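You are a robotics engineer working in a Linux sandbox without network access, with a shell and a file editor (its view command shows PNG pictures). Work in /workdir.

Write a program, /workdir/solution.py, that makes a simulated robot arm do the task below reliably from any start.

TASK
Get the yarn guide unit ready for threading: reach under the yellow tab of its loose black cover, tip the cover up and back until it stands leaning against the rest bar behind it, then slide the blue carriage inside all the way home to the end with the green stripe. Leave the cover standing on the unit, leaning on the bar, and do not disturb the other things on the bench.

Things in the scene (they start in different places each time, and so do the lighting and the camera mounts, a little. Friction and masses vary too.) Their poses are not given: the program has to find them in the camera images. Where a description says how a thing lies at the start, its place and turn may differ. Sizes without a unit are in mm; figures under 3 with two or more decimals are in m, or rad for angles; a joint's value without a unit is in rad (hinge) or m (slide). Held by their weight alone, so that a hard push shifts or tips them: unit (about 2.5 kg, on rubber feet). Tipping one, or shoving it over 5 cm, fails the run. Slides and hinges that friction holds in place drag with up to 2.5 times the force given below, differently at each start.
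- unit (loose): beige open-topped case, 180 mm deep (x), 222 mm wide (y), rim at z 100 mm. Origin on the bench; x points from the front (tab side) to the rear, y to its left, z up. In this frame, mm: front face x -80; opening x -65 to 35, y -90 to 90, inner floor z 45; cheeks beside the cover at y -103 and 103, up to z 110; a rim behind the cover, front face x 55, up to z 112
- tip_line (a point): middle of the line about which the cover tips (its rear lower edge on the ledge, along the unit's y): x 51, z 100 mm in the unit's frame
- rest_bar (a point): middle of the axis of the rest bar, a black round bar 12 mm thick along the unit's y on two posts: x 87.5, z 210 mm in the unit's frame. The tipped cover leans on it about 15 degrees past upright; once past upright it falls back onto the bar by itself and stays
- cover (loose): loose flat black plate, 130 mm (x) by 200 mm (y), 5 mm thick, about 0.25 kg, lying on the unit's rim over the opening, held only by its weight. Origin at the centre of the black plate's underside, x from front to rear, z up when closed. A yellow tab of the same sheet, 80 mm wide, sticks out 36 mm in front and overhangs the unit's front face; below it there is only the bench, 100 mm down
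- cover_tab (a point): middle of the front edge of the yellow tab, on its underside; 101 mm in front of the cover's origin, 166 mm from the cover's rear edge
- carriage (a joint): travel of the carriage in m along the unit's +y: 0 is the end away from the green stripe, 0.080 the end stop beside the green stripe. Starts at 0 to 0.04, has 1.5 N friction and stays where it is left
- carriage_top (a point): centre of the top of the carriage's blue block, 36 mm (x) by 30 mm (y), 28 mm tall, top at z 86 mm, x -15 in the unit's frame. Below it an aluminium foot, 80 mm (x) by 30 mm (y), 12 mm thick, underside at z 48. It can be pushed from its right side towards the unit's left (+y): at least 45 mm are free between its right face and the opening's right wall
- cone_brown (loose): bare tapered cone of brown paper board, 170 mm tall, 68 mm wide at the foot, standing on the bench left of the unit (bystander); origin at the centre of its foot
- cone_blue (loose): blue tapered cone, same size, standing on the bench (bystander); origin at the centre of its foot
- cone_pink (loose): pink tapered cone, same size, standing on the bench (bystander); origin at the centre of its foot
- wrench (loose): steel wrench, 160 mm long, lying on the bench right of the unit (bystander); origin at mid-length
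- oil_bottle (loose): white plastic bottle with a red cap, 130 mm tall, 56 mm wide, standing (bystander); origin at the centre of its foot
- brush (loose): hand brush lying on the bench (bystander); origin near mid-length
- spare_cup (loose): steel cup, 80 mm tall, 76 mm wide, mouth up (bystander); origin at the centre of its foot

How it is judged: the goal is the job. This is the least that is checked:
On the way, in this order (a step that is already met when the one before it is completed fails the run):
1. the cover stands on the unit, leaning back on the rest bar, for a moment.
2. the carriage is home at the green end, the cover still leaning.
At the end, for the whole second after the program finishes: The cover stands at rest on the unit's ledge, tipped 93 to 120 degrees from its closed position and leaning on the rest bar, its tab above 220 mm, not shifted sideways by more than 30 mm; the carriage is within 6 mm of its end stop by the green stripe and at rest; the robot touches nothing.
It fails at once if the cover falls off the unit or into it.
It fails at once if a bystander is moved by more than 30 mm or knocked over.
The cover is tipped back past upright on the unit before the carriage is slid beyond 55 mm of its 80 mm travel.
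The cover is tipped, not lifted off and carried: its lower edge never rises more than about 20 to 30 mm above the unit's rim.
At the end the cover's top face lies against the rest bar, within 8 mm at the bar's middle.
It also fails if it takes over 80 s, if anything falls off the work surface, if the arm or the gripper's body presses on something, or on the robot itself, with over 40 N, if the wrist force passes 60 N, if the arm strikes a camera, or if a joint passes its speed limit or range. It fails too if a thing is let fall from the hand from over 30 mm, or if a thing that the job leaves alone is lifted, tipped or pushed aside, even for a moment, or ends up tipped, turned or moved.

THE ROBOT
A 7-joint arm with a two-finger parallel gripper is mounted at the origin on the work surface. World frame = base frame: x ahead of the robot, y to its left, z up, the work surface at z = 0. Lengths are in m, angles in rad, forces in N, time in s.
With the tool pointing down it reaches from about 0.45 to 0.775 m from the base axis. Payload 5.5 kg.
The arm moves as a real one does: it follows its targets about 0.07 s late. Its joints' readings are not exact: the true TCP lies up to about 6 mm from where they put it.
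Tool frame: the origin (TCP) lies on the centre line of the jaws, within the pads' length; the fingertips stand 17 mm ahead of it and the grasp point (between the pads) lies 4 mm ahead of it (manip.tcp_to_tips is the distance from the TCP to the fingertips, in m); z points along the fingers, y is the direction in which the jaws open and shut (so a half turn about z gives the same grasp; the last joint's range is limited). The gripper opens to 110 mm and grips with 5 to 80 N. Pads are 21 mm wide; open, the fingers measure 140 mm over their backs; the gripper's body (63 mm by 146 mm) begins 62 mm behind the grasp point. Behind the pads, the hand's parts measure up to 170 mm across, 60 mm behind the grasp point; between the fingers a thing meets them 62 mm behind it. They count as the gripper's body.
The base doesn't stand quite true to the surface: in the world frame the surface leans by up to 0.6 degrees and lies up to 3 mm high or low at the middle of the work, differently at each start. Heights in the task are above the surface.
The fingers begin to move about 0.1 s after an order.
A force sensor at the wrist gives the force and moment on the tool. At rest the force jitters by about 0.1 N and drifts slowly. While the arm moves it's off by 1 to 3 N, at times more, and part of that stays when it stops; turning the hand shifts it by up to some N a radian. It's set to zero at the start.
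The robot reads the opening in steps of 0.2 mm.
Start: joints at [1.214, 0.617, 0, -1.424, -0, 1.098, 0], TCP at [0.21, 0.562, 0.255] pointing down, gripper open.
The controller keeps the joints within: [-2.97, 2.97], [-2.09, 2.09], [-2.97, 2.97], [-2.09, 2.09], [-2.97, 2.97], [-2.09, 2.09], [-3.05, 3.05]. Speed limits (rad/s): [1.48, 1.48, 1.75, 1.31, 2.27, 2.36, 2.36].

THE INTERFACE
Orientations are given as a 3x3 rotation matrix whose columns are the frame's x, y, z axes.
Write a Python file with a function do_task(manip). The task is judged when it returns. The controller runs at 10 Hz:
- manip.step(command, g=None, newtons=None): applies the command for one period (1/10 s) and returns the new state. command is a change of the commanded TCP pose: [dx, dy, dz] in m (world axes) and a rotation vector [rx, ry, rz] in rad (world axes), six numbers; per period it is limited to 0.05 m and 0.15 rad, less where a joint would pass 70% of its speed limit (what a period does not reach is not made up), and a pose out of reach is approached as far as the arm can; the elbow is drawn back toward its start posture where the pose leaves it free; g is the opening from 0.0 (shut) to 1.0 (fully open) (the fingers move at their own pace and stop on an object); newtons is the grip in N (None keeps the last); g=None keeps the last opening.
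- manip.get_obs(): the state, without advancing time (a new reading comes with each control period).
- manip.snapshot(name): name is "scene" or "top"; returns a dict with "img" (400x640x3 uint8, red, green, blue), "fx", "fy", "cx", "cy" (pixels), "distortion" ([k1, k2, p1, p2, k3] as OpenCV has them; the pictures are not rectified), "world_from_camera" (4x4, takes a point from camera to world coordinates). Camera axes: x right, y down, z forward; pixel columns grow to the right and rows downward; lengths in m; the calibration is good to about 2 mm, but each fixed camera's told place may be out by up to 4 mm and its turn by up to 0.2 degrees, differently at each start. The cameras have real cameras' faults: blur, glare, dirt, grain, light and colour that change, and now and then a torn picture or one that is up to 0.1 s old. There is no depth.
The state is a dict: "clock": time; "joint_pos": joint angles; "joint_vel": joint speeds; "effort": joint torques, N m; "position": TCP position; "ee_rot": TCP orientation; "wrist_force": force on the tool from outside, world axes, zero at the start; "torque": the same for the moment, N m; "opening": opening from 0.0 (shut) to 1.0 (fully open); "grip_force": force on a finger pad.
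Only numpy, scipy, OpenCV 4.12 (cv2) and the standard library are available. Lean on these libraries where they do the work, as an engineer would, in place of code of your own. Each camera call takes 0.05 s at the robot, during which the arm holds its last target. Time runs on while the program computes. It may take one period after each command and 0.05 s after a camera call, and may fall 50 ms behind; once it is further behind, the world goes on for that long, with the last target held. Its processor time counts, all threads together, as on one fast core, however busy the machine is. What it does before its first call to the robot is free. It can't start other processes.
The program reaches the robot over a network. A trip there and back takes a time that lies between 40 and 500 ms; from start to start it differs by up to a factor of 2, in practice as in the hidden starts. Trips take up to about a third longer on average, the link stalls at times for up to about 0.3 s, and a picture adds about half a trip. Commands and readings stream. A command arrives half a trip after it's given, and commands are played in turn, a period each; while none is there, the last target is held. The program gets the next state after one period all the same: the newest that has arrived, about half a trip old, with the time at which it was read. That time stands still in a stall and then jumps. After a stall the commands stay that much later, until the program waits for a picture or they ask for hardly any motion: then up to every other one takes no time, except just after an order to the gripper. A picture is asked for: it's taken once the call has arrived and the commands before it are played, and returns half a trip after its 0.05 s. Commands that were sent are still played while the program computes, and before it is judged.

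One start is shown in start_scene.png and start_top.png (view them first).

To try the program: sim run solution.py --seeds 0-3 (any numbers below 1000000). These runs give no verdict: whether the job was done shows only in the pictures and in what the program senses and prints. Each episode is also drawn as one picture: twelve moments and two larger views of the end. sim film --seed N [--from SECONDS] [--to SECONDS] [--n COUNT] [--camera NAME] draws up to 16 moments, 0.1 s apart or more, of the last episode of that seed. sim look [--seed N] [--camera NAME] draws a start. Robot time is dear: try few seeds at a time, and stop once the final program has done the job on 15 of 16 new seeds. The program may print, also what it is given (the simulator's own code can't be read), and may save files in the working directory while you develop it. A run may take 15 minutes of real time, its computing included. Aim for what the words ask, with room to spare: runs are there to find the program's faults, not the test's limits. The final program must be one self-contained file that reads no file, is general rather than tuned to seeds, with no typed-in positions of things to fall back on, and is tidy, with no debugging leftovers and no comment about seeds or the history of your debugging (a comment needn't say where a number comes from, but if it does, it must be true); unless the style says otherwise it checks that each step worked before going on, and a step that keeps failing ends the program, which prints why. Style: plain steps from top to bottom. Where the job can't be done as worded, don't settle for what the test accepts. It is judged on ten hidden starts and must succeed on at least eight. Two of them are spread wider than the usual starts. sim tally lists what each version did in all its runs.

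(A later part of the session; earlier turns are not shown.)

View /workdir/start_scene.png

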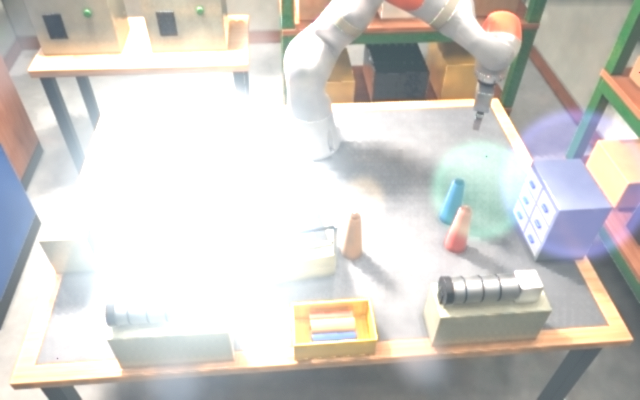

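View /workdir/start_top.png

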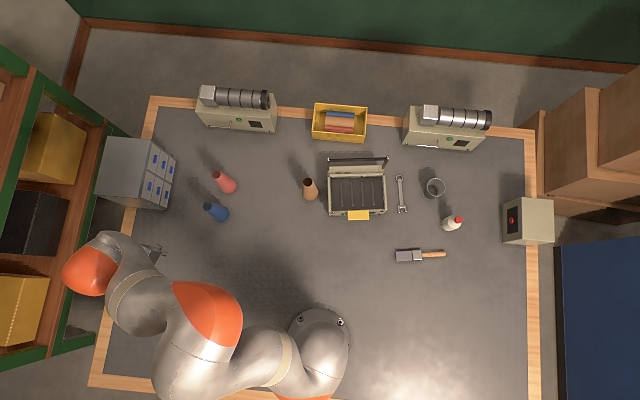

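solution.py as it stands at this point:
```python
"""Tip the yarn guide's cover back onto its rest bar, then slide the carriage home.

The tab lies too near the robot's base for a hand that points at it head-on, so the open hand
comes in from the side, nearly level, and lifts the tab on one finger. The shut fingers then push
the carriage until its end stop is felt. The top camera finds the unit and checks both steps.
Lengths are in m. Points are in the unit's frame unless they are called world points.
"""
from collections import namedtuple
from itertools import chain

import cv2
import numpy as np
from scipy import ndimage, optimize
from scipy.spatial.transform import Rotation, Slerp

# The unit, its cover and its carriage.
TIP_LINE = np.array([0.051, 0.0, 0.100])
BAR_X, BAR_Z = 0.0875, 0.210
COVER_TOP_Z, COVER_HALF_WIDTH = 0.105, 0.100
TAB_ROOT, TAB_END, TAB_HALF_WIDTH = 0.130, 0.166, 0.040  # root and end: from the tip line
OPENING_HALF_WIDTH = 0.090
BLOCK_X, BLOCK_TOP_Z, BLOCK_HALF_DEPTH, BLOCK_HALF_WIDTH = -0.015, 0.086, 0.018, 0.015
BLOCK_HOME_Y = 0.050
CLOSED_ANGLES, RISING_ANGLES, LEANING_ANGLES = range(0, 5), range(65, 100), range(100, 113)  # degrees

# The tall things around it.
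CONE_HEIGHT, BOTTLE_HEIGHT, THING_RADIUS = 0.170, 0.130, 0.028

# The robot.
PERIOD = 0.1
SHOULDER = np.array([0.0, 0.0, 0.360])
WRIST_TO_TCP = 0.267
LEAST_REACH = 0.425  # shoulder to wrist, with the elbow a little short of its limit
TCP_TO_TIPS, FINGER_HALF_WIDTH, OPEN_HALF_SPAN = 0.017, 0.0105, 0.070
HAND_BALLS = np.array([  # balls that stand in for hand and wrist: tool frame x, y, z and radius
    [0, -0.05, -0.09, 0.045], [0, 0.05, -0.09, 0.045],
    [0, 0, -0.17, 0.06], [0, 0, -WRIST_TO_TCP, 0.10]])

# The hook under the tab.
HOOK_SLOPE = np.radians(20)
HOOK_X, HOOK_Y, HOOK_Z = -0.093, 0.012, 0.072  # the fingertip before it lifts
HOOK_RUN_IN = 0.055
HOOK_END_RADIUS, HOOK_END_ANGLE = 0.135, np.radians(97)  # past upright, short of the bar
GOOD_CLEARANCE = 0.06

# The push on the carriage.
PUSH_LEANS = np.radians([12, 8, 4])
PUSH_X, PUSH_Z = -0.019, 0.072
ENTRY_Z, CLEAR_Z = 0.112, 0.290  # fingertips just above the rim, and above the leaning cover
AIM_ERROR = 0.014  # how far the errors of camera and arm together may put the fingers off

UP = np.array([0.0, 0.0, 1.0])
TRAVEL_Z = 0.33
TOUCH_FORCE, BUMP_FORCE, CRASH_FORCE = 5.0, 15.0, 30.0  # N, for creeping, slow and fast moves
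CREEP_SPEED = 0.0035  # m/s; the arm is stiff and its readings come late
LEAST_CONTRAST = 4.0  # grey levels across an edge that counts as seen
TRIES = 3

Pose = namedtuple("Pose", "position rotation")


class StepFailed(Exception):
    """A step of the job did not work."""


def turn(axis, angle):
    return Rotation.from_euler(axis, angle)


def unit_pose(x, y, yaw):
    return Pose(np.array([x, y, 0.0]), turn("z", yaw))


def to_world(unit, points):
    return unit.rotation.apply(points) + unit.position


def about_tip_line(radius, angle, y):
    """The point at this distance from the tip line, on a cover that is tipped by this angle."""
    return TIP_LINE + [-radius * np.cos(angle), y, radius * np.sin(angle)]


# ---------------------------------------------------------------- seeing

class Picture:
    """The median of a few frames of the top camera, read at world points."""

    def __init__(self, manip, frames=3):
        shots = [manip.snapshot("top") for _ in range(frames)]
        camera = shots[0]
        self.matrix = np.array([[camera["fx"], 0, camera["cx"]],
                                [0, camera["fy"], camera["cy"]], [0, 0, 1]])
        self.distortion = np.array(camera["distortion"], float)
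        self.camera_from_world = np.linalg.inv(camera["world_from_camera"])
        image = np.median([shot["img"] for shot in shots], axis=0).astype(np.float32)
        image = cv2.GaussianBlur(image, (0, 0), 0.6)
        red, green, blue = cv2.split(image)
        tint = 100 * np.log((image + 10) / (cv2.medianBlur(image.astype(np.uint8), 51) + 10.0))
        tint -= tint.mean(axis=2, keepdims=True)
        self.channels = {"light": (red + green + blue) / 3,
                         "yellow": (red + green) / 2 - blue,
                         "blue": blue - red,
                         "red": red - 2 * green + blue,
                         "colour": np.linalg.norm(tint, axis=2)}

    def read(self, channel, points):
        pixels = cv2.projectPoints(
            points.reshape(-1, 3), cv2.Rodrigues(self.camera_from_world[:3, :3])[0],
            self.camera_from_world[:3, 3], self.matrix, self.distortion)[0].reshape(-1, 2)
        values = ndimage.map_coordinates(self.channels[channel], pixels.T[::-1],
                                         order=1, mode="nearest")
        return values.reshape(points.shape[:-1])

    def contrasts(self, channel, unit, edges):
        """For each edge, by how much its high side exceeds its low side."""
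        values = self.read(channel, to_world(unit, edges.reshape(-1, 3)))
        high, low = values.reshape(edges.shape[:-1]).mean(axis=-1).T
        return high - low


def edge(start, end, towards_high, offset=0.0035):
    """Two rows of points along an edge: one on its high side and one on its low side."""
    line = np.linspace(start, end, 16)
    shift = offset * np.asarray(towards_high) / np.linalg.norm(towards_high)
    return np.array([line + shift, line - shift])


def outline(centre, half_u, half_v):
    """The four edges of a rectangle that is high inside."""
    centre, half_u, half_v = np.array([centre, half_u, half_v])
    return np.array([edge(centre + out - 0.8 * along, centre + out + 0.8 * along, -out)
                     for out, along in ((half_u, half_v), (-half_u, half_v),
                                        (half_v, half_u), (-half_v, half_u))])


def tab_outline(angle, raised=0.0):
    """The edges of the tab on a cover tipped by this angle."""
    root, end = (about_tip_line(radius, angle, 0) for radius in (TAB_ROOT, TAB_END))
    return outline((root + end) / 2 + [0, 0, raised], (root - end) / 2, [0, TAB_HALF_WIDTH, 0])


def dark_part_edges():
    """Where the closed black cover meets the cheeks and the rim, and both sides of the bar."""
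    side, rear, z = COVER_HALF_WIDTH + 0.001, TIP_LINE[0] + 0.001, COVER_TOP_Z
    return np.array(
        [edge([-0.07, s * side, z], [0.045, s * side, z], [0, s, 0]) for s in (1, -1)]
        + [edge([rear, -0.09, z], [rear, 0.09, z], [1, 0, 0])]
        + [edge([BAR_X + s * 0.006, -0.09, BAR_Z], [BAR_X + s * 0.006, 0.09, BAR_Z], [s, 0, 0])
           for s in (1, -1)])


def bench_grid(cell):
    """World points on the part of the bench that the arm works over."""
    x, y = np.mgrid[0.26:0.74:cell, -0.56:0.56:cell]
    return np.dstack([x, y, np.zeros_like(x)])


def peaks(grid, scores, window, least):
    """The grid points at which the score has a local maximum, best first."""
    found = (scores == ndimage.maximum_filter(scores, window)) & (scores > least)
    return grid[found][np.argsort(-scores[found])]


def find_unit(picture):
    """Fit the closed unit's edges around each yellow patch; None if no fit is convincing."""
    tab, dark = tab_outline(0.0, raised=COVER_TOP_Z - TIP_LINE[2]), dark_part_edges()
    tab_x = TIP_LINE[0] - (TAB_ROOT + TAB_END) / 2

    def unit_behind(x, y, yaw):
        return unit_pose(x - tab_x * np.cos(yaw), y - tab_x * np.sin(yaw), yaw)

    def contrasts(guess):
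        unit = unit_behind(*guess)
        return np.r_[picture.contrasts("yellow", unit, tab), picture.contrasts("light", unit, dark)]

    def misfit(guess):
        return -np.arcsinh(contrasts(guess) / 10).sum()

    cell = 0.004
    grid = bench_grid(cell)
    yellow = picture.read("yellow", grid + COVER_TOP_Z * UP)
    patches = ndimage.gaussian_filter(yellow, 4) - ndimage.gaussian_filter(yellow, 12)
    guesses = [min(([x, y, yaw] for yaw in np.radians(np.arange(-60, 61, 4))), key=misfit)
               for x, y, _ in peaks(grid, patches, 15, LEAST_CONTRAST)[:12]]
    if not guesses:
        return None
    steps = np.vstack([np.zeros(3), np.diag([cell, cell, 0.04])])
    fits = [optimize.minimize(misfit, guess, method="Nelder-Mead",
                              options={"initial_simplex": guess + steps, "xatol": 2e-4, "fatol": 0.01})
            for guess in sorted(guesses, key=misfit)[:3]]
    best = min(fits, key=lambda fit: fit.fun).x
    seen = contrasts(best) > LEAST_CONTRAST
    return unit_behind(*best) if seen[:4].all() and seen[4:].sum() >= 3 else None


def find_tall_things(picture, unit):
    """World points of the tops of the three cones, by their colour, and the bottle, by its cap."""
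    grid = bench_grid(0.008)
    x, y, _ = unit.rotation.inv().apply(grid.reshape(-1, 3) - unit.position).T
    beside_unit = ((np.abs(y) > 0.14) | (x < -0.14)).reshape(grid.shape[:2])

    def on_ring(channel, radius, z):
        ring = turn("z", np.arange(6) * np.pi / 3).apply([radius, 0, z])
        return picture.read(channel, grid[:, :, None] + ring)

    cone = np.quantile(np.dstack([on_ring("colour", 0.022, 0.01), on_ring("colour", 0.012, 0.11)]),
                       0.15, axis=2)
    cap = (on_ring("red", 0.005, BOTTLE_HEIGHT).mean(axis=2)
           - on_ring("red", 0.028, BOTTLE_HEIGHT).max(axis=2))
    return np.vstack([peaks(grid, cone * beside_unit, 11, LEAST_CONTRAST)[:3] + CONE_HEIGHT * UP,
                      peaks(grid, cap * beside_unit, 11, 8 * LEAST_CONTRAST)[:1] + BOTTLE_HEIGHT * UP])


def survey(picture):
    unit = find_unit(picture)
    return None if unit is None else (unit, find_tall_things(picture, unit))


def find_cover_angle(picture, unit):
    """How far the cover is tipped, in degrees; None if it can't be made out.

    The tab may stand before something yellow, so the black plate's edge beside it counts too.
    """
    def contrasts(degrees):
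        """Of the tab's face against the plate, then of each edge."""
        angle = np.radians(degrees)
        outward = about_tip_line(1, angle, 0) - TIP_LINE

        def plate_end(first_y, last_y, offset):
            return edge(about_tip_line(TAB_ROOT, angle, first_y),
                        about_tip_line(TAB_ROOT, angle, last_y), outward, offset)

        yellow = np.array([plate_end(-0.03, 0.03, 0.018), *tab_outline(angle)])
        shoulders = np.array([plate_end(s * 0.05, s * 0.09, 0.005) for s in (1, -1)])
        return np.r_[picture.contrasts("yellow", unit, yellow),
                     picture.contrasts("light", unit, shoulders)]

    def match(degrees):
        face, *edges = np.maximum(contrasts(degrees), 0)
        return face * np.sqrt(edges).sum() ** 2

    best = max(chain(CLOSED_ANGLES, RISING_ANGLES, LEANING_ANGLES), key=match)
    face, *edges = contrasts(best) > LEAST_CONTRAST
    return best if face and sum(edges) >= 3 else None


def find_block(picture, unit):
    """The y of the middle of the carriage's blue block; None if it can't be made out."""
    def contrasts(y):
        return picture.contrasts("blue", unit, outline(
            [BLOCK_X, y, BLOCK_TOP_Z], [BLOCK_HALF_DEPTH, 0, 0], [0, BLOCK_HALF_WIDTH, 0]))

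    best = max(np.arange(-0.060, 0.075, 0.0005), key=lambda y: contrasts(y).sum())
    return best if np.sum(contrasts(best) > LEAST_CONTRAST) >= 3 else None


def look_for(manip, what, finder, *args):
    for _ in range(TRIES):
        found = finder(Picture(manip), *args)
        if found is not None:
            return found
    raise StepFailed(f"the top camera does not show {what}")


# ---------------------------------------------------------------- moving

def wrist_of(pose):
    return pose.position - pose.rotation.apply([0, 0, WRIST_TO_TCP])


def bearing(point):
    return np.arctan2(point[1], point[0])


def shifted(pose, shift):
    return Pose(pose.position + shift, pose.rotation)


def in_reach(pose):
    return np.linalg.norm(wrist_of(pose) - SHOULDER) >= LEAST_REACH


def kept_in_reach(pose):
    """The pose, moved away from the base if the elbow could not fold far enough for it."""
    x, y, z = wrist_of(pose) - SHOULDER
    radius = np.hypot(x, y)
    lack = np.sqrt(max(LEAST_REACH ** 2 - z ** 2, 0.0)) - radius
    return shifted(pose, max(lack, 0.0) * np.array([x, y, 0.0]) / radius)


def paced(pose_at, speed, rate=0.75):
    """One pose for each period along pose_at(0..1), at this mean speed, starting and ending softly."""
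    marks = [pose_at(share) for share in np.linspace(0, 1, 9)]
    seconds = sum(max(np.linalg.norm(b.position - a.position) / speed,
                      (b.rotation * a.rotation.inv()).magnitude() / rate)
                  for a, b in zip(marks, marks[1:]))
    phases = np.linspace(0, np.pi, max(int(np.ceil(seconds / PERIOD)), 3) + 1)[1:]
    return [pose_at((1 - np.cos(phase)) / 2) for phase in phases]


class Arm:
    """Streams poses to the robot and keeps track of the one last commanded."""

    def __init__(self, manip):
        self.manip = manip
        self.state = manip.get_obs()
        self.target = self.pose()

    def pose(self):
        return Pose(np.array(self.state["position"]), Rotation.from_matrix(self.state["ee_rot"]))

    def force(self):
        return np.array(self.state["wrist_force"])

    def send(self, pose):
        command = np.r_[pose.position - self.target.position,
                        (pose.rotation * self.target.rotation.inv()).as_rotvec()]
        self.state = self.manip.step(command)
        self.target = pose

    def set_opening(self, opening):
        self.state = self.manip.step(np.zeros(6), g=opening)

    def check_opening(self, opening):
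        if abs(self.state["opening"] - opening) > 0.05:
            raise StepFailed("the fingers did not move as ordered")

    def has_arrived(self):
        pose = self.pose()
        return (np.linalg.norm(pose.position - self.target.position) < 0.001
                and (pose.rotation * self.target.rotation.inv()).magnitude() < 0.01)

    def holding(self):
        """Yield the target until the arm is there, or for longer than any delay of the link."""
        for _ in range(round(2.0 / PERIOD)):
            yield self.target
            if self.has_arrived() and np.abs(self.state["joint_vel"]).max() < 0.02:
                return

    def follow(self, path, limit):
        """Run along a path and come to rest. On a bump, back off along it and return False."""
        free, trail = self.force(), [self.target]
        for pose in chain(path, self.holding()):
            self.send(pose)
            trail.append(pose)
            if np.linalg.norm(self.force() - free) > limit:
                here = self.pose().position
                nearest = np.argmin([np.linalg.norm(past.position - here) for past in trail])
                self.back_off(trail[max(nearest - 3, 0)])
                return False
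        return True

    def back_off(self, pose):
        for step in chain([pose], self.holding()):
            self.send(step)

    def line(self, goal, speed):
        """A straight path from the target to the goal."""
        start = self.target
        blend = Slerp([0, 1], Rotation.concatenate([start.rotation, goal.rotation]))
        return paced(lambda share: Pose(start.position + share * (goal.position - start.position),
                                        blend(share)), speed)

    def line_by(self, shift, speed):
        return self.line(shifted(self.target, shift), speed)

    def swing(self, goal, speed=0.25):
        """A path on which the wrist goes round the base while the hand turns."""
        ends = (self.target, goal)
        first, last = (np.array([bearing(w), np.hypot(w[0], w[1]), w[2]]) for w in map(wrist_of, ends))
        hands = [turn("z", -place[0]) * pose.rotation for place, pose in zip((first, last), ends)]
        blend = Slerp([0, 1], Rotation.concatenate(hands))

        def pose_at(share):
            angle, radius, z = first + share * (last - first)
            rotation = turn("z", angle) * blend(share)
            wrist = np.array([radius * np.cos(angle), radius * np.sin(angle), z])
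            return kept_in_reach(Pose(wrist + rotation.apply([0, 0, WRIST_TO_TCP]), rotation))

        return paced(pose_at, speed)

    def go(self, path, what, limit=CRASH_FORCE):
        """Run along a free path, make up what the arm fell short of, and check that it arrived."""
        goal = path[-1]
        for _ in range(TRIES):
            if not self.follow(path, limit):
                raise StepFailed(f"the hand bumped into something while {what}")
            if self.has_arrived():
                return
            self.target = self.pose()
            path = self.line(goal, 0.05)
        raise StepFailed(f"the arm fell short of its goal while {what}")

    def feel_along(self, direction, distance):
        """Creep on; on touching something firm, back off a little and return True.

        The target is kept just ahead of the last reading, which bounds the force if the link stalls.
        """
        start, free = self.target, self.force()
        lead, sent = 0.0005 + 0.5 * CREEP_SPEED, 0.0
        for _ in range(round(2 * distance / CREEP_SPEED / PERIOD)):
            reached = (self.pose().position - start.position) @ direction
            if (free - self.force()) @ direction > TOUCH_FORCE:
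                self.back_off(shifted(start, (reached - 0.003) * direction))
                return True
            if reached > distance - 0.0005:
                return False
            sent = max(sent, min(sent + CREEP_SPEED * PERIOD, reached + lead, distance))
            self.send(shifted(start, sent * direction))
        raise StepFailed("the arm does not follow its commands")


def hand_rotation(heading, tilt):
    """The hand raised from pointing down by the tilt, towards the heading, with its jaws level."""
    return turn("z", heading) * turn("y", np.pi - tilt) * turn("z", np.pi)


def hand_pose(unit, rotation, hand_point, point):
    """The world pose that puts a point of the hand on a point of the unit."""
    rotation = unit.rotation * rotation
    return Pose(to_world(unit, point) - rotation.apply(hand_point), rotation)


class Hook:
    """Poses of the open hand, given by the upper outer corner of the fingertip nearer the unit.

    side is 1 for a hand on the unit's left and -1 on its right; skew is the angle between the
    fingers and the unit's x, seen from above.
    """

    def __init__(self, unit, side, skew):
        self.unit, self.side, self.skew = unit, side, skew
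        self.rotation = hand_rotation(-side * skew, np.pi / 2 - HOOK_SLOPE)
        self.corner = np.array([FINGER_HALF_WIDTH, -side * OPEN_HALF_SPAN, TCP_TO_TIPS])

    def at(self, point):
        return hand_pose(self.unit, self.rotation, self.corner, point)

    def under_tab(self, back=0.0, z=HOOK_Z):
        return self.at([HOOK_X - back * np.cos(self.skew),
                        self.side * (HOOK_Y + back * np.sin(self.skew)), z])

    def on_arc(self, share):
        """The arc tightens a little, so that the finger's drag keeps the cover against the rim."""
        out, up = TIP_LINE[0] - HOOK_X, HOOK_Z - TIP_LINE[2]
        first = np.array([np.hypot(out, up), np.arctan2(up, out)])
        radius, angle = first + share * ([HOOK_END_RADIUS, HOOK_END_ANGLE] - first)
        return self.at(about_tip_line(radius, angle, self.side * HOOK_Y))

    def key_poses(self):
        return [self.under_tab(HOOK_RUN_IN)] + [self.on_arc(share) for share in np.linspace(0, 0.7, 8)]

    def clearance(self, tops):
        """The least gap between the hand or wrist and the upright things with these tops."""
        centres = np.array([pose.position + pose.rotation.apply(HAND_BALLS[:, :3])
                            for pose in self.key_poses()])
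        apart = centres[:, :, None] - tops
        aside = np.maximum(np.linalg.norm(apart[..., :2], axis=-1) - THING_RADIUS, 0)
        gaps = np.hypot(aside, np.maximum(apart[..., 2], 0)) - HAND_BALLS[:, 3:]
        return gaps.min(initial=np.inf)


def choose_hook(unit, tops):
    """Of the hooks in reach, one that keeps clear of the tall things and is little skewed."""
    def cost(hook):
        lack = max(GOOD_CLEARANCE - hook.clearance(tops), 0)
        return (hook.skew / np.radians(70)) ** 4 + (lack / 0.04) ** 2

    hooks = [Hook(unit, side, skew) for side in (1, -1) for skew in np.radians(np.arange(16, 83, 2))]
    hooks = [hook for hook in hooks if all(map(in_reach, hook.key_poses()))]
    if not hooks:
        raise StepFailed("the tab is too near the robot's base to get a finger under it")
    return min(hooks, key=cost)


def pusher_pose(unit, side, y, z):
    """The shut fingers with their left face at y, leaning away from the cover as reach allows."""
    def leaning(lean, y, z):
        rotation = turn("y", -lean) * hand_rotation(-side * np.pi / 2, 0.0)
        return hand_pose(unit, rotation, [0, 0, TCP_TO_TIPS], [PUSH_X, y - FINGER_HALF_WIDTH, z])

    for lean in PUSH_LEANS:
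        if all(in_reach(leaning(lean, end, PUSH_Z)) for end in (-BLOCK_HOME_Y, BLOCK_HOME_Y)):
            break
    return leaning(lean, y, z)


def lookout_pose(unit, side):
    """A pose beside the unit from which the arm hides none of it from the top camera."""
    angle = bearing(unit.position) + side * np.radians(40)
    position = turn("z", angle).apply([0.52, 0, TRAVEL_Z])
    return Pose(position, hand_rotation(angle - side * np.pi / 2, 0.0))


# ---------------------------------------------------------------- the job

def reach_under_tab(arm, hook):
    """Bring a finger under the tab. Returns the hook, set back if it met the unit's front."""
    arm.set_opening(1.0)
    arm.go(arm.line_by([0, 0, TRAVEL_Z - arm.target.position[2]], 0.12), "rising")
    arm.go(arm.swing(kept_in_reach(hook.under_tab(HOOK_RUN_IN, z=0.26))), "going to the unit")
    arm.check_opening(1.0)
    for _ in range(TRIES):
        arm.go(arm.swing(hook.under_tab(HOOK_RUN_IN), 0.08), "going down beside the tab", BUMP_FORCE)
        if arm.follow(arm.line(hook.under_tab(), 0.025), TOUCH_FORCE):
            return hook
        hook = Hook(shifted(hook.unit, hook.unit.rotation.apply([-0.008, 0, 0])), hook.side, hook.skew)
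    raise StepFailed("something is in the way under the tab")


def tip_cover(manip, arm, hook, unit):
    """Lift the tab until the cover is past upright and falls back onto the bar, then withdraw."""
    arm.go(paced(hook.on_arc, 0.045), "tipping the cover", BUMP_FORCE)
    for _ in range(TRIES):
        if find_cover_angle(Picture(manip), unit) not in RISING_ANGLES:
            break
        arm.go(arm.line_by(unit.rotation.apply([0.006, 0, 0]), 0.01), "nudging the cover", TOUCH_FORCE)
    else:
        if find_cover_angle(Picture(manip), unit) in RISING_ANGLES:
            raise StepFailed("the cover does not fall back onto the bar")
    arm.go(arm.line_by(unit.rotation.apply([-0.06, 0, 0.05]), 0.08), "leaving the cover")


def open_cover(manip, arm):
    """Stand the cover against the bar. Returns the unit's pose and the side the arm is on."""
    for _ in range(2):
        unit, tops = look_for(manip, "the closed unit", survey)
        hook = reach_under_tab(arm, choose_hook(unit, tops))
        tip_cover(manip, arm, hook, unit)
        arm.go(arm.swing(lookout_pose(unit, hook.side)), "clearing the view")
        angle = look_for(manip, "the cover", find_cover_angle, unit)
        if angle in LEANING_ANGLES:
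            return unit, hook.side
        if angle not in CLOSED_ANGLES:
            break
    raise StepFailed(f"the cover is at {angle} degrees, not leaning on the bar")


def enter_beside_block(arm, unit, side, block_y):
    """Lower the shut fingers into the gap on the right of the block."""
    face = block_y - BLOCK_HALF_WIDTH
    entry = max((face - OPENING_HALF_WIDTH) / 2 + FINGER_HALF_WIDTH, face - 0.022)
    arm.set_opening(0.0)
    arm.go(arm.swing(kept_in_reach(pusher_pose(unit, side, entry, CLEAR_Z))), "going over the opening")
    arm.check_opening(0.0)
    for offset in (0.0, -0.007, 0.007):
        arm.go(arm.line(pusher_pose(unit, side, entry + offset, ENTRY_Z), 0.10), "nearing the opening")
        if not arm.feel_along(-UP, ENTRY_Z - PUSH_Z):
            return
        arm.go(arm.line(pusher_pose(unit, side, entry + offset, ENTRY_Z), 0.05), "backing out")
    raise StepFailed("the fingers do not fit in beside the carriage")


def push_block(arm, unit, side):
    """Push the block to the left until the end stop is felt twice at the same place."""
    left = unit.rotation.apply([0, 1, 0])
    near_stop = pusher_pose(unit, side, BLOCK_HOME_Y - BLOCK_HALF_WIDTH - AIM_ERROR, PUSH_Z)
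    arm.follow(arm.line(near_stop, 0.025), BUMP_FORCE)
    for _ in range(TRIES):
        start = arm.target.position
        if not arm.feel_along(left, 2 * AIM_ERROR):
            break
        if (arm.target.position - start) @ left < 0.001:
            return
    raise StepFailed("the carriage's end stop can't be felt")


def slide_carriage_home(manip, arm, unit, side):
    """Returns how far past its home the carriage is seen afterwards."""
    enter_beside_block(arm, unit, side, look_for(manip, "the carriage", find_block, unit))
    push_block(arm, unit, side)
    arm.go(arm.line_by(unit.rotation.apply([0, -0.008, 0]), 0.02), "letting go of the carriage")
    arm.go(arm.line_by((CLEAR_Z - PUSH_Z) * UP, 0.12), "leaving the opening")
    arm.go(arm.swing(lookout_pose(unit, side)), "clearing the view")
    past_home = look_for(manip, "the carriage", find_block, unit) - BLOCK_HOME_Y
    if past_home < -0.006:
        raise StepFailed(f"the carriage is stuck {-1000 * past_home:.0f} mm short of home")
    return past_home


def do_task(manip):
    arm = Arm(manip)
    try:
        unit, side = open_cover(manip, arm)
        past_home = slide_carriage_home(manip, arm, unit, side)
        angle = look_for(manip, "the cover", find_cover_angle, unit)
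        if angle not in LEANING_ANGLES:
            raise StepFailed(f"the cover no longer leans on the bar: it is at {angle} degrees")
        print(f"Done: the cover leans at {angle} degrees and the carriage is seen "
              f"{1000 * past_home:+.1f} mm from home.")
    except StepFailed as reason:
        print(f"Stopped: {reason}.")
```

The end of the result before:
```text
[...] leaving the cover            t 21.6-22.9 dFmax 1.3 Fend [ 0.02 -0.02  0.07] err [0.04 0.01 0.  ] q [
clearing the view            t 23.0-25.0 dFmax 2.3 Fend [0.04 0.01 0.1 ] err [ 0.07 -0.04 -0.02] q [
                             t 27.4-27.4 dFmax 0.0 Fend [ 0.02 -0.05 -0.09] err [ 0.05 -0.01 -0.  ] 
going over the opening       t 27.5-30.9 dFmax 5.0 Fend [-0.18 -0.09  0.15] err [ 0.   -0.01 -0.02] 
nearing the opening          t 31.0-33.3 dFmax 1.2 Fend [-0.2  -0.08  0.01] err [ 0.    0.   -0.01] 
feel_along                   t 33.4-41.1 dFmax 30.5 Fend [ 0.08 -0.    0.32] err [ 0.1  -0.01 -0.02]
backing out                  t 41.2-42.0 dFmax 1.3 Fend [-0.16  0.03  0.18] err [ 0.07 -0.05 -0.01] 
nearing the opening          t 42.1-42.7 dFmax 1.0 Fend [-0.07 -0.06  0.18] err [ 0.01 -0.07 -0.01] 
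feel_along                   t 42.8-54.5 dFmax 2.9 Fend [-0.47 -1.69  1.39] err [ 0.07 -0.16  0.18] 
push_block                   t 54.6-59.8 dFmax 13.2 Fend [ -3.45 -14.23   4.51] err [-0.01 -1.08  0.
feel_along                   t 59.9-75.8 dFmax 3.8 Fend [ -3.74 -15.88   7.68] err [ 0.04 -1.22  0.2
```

```bash
cd /workdir; python3 - <<'E'
s=open('solution.py').read()
def rep(a,b):
    global s
    assert a in s,a
    s=s.replace(a,b)
rep('''def feel_along(self, direction, distance):
        """Creep on; on touching something firm, back off a little and return True.
''','''def feel_along(self, direction, distance, free, limit):
        """Creep on; if the force grows by the limit from its free value, back off and return True.
''')
rep('''        start, free = self.target, self.force()
        lead, sent = 0.0005 + 0.5 * CREEP_SPEED, 0.0''','''        start, sent = self.target, 0.0
        lead = 0.0005 + 0.5 * CREEP_SPEED''')
rep("@ direction > TOUCH_FORCE:","@ direction > limit:")
rep("ENTRY_Z - PUSH_Z):","ENTRY_Z - PUSH_Z, arm.force(), TOUCH_FORCE):")
rep("2 * AIM_ERROR):","2 * AIM_ERROR, free, STOP_FORCE):")
rep("    left = unit.rotation.apply([0, 1, 0])\n    near_stop","    left, free = unit.rotation.apply([0, 1, 0]), arm.force()\n    near_stop")
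rep("AIM_ERROR = 0.014","STOP_FORCE = 7.0  # N, well above the carriage's drag\nAIM_ERROR = 0.014")
open('solution.py','w').write(s)
t=open('dev/tail.py').read().replace("d, dist)","d, dist, *a)");open('dev/tail.py','w').write(t)
E
cat solution.py dev/tail.py /tmp/t.py > dev/errA.py; sim run dev/errA.py --seeds 2; sim run solution.py --seeds 200-203
```

```text
seed 2: ran (71.33 s, 0.59 s of it while the program computed)
  peaks (forces smoothed over 0.04 s; joint_speed as a share of its limit): {'wrist_N': 30.91, 'joint_speed': 0.44}
  printed:
    unit [ 0.547 -0.14   0.   ] -14.1 side 1 skew 68 clear 0.06
    angle 107
    angle 107
    feel True 23.5
    feel False 40.0
    feel True -1.1
    angle 107
    Done: the cover leans at 107 degrees and the carriage is seen +8.0 mm from home.
    data/r_22748434.pkl
seed 2 drawn, picture: /workdir/pics/film_23_2.png
1 run
seed 200: ran (62.98 s, 0.97 s of it while the program computed)
  peaks (forces smoothed over 0.04 s; joint_speed as a share of its limit): {'wrist_N': 16.5, 'joint_speed': 0.42}
  printed:
    Done: the cover leans at 102 degrees and the carriage is seen +0.0 mm from home.
seed 201: ran (63.49 s, 0.96 s of it while the program computed)
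  peaks (forces smoothed over 0.04 s; joint_speed as a share of its limit): {'wrist_N': 13.6, 'joint_speed': 0.45}
  printed:
    Done: the cover leans at 105 degrees and the carriage is seen +1.5 mm from home.
seed 202: ran (67.54 s, 0.8 s of it while the program computed)
  peaks (forces smoothed over 0.04 s; joint_speed as a share of its limit): {'wrist_N': 11.9, 'joint_speed': 0.46}
  printed:
    Done: the cover leans at 106 degrees and the carriage is seen +1.5 mm from home.
seed 203: ran (58.04 s, 1.4 s of it while the program computed)
  peaks (forces smoothed over 0.04 s; joint_speed as a share of its limit): {'wrist_N': 15.78, 'joint_speed': 0.48}
  printed:
    Done: the cover leans at 106 degrees and the carriage is seen -1.5 mm from home.
seed 200 drawn, picture: /workdir/pics/film_27_200.png
seed 201 drawn, picture: /workdir/pics/film_27_201.png
seed 202 drawn, picture: /workdir/pics/film_27_202.png
seed 203 drawn, picture: /workdir/pics/film_27_203.png
4 run
```

View /workdir/pics/film_27_202.png

```bash
cd /workdir; sim run solution.py --seeds 204-209
```

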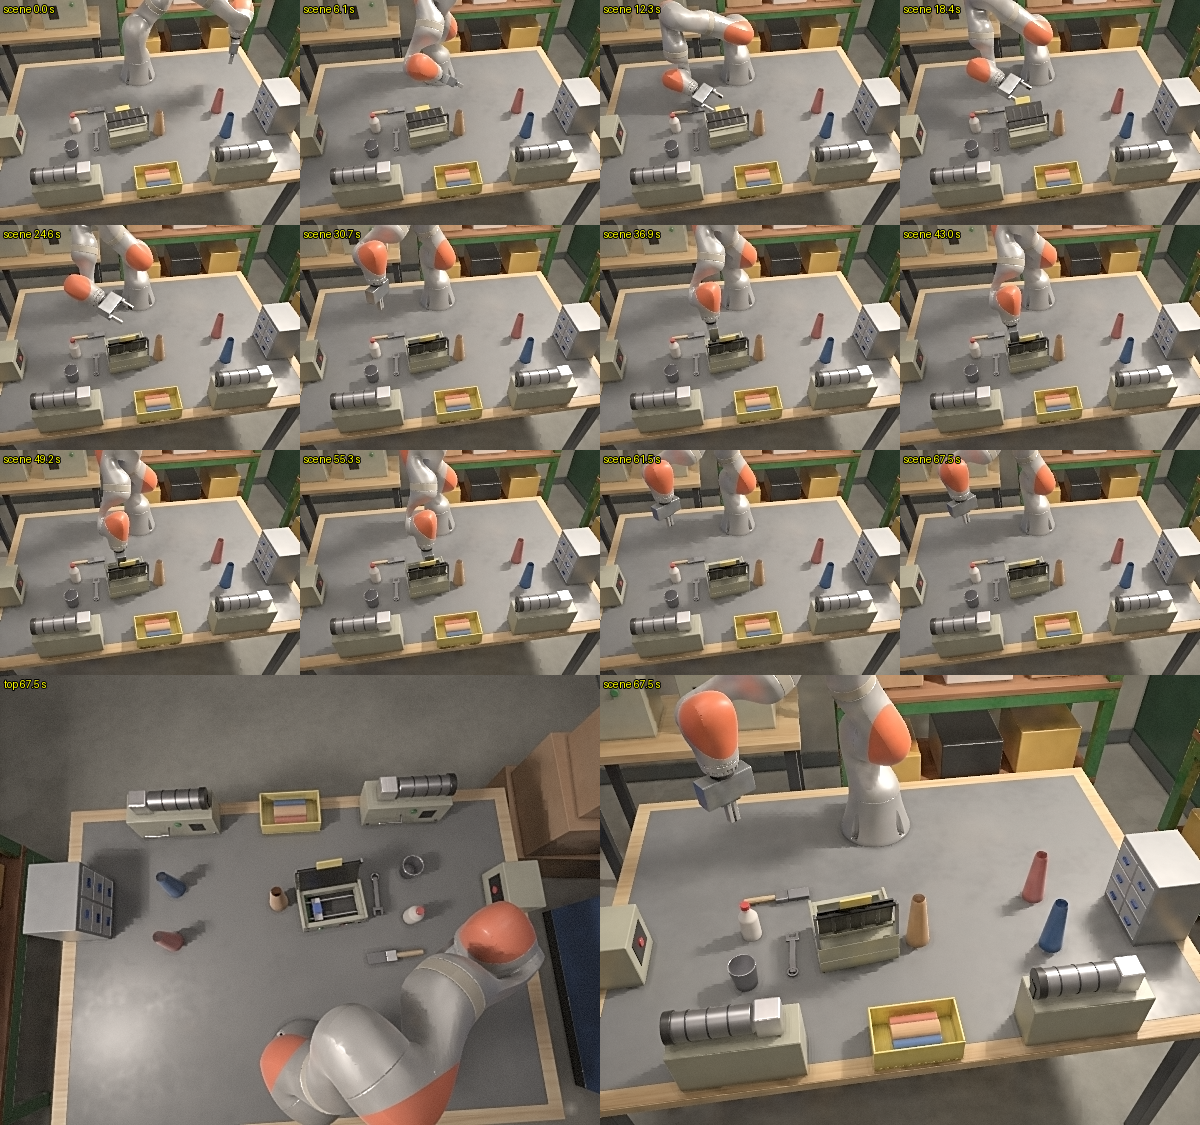

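```text
seed 204: ran (58.12 s, 0.38 s of it while the program computed)
  peaks (forces smoothed over 0.04 s; joint_speed as a share of its limit): {'wrist_N': 16.17, 'joint_speed': 0.51}
  printed:
    Done: the cover leans at 103 degrees and the carriage is seen -2.0 mm from home.
seed 205: ran (65.97 s, 0.38 s of it while the program computed)
  peaks (forces smoothed over 0.04 s; joint_speed as a share of its limit): {'wrist_N': 12.33, 'joint_speed': 0.5}
  printed:
    Done: the cover leans at 103 degrees and the carriage is seen +2.0 mm from home.
seed 206: ran (58.07 s, 0.28 s of it while the program computed)
  peaks (forces smoothed over 0.04 s; joint_speed as a share of its limit): {'wrist_N': 14.26, 'joint_speed': 0.46}
  printed:
    Done: the cover leans at 106 degrees and the carriage is seen +0.0 mm from home.
seed 207: ran (64.08 s, 0.34 s of it while the program computed)
  peaks (forces smoothed over 0.04 s; joint_speed as a share of its limit): {'wrist_N': 12.96, 'joint_speed': 0.44}
  printed:
    Done: the cover leans at 106 degrees and the carriage is seen +2.5 mm from home.
seed 208: ran (61.84 s, 0.3 s of it while the program computed)
  peaks (forces smoothed over 0.04 s; joint_speed as a share of its limit): {'wrist_N': 13.92, 'joint_speed': 0.44}
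  printed:
    Done: the cover leans at 106 degrees and the carriage is seen +0.5 mm from home.
seed 209: ran (62.06 s, 0.91 s of it while the program computed)
  peaks (forces smoothed over 0.04 s; joint_speed as a share of its limit): {'wrist_N': 13.5, 'joint_speed': 0.47}
  printed:
    Done: the cover leans at 106 degrees and the carriage is seen +0.0 mm from home.
seed 204 drawn, picture: /workdir/pics/film_33_204.png
seed 205 drawn, picture: /workdir/pics/film_33_205.png
seed 206 drawn, picture: /workdir/pics/film_33_206.png
seed 207 drawn, picture: /workdir/pics/film_33_207.png
seed 208 drawn, picture: /workdir/pics/film_33_208.png
seed 209 drawn, picture: /workdir/pics/film_33_209.png
6 run
```

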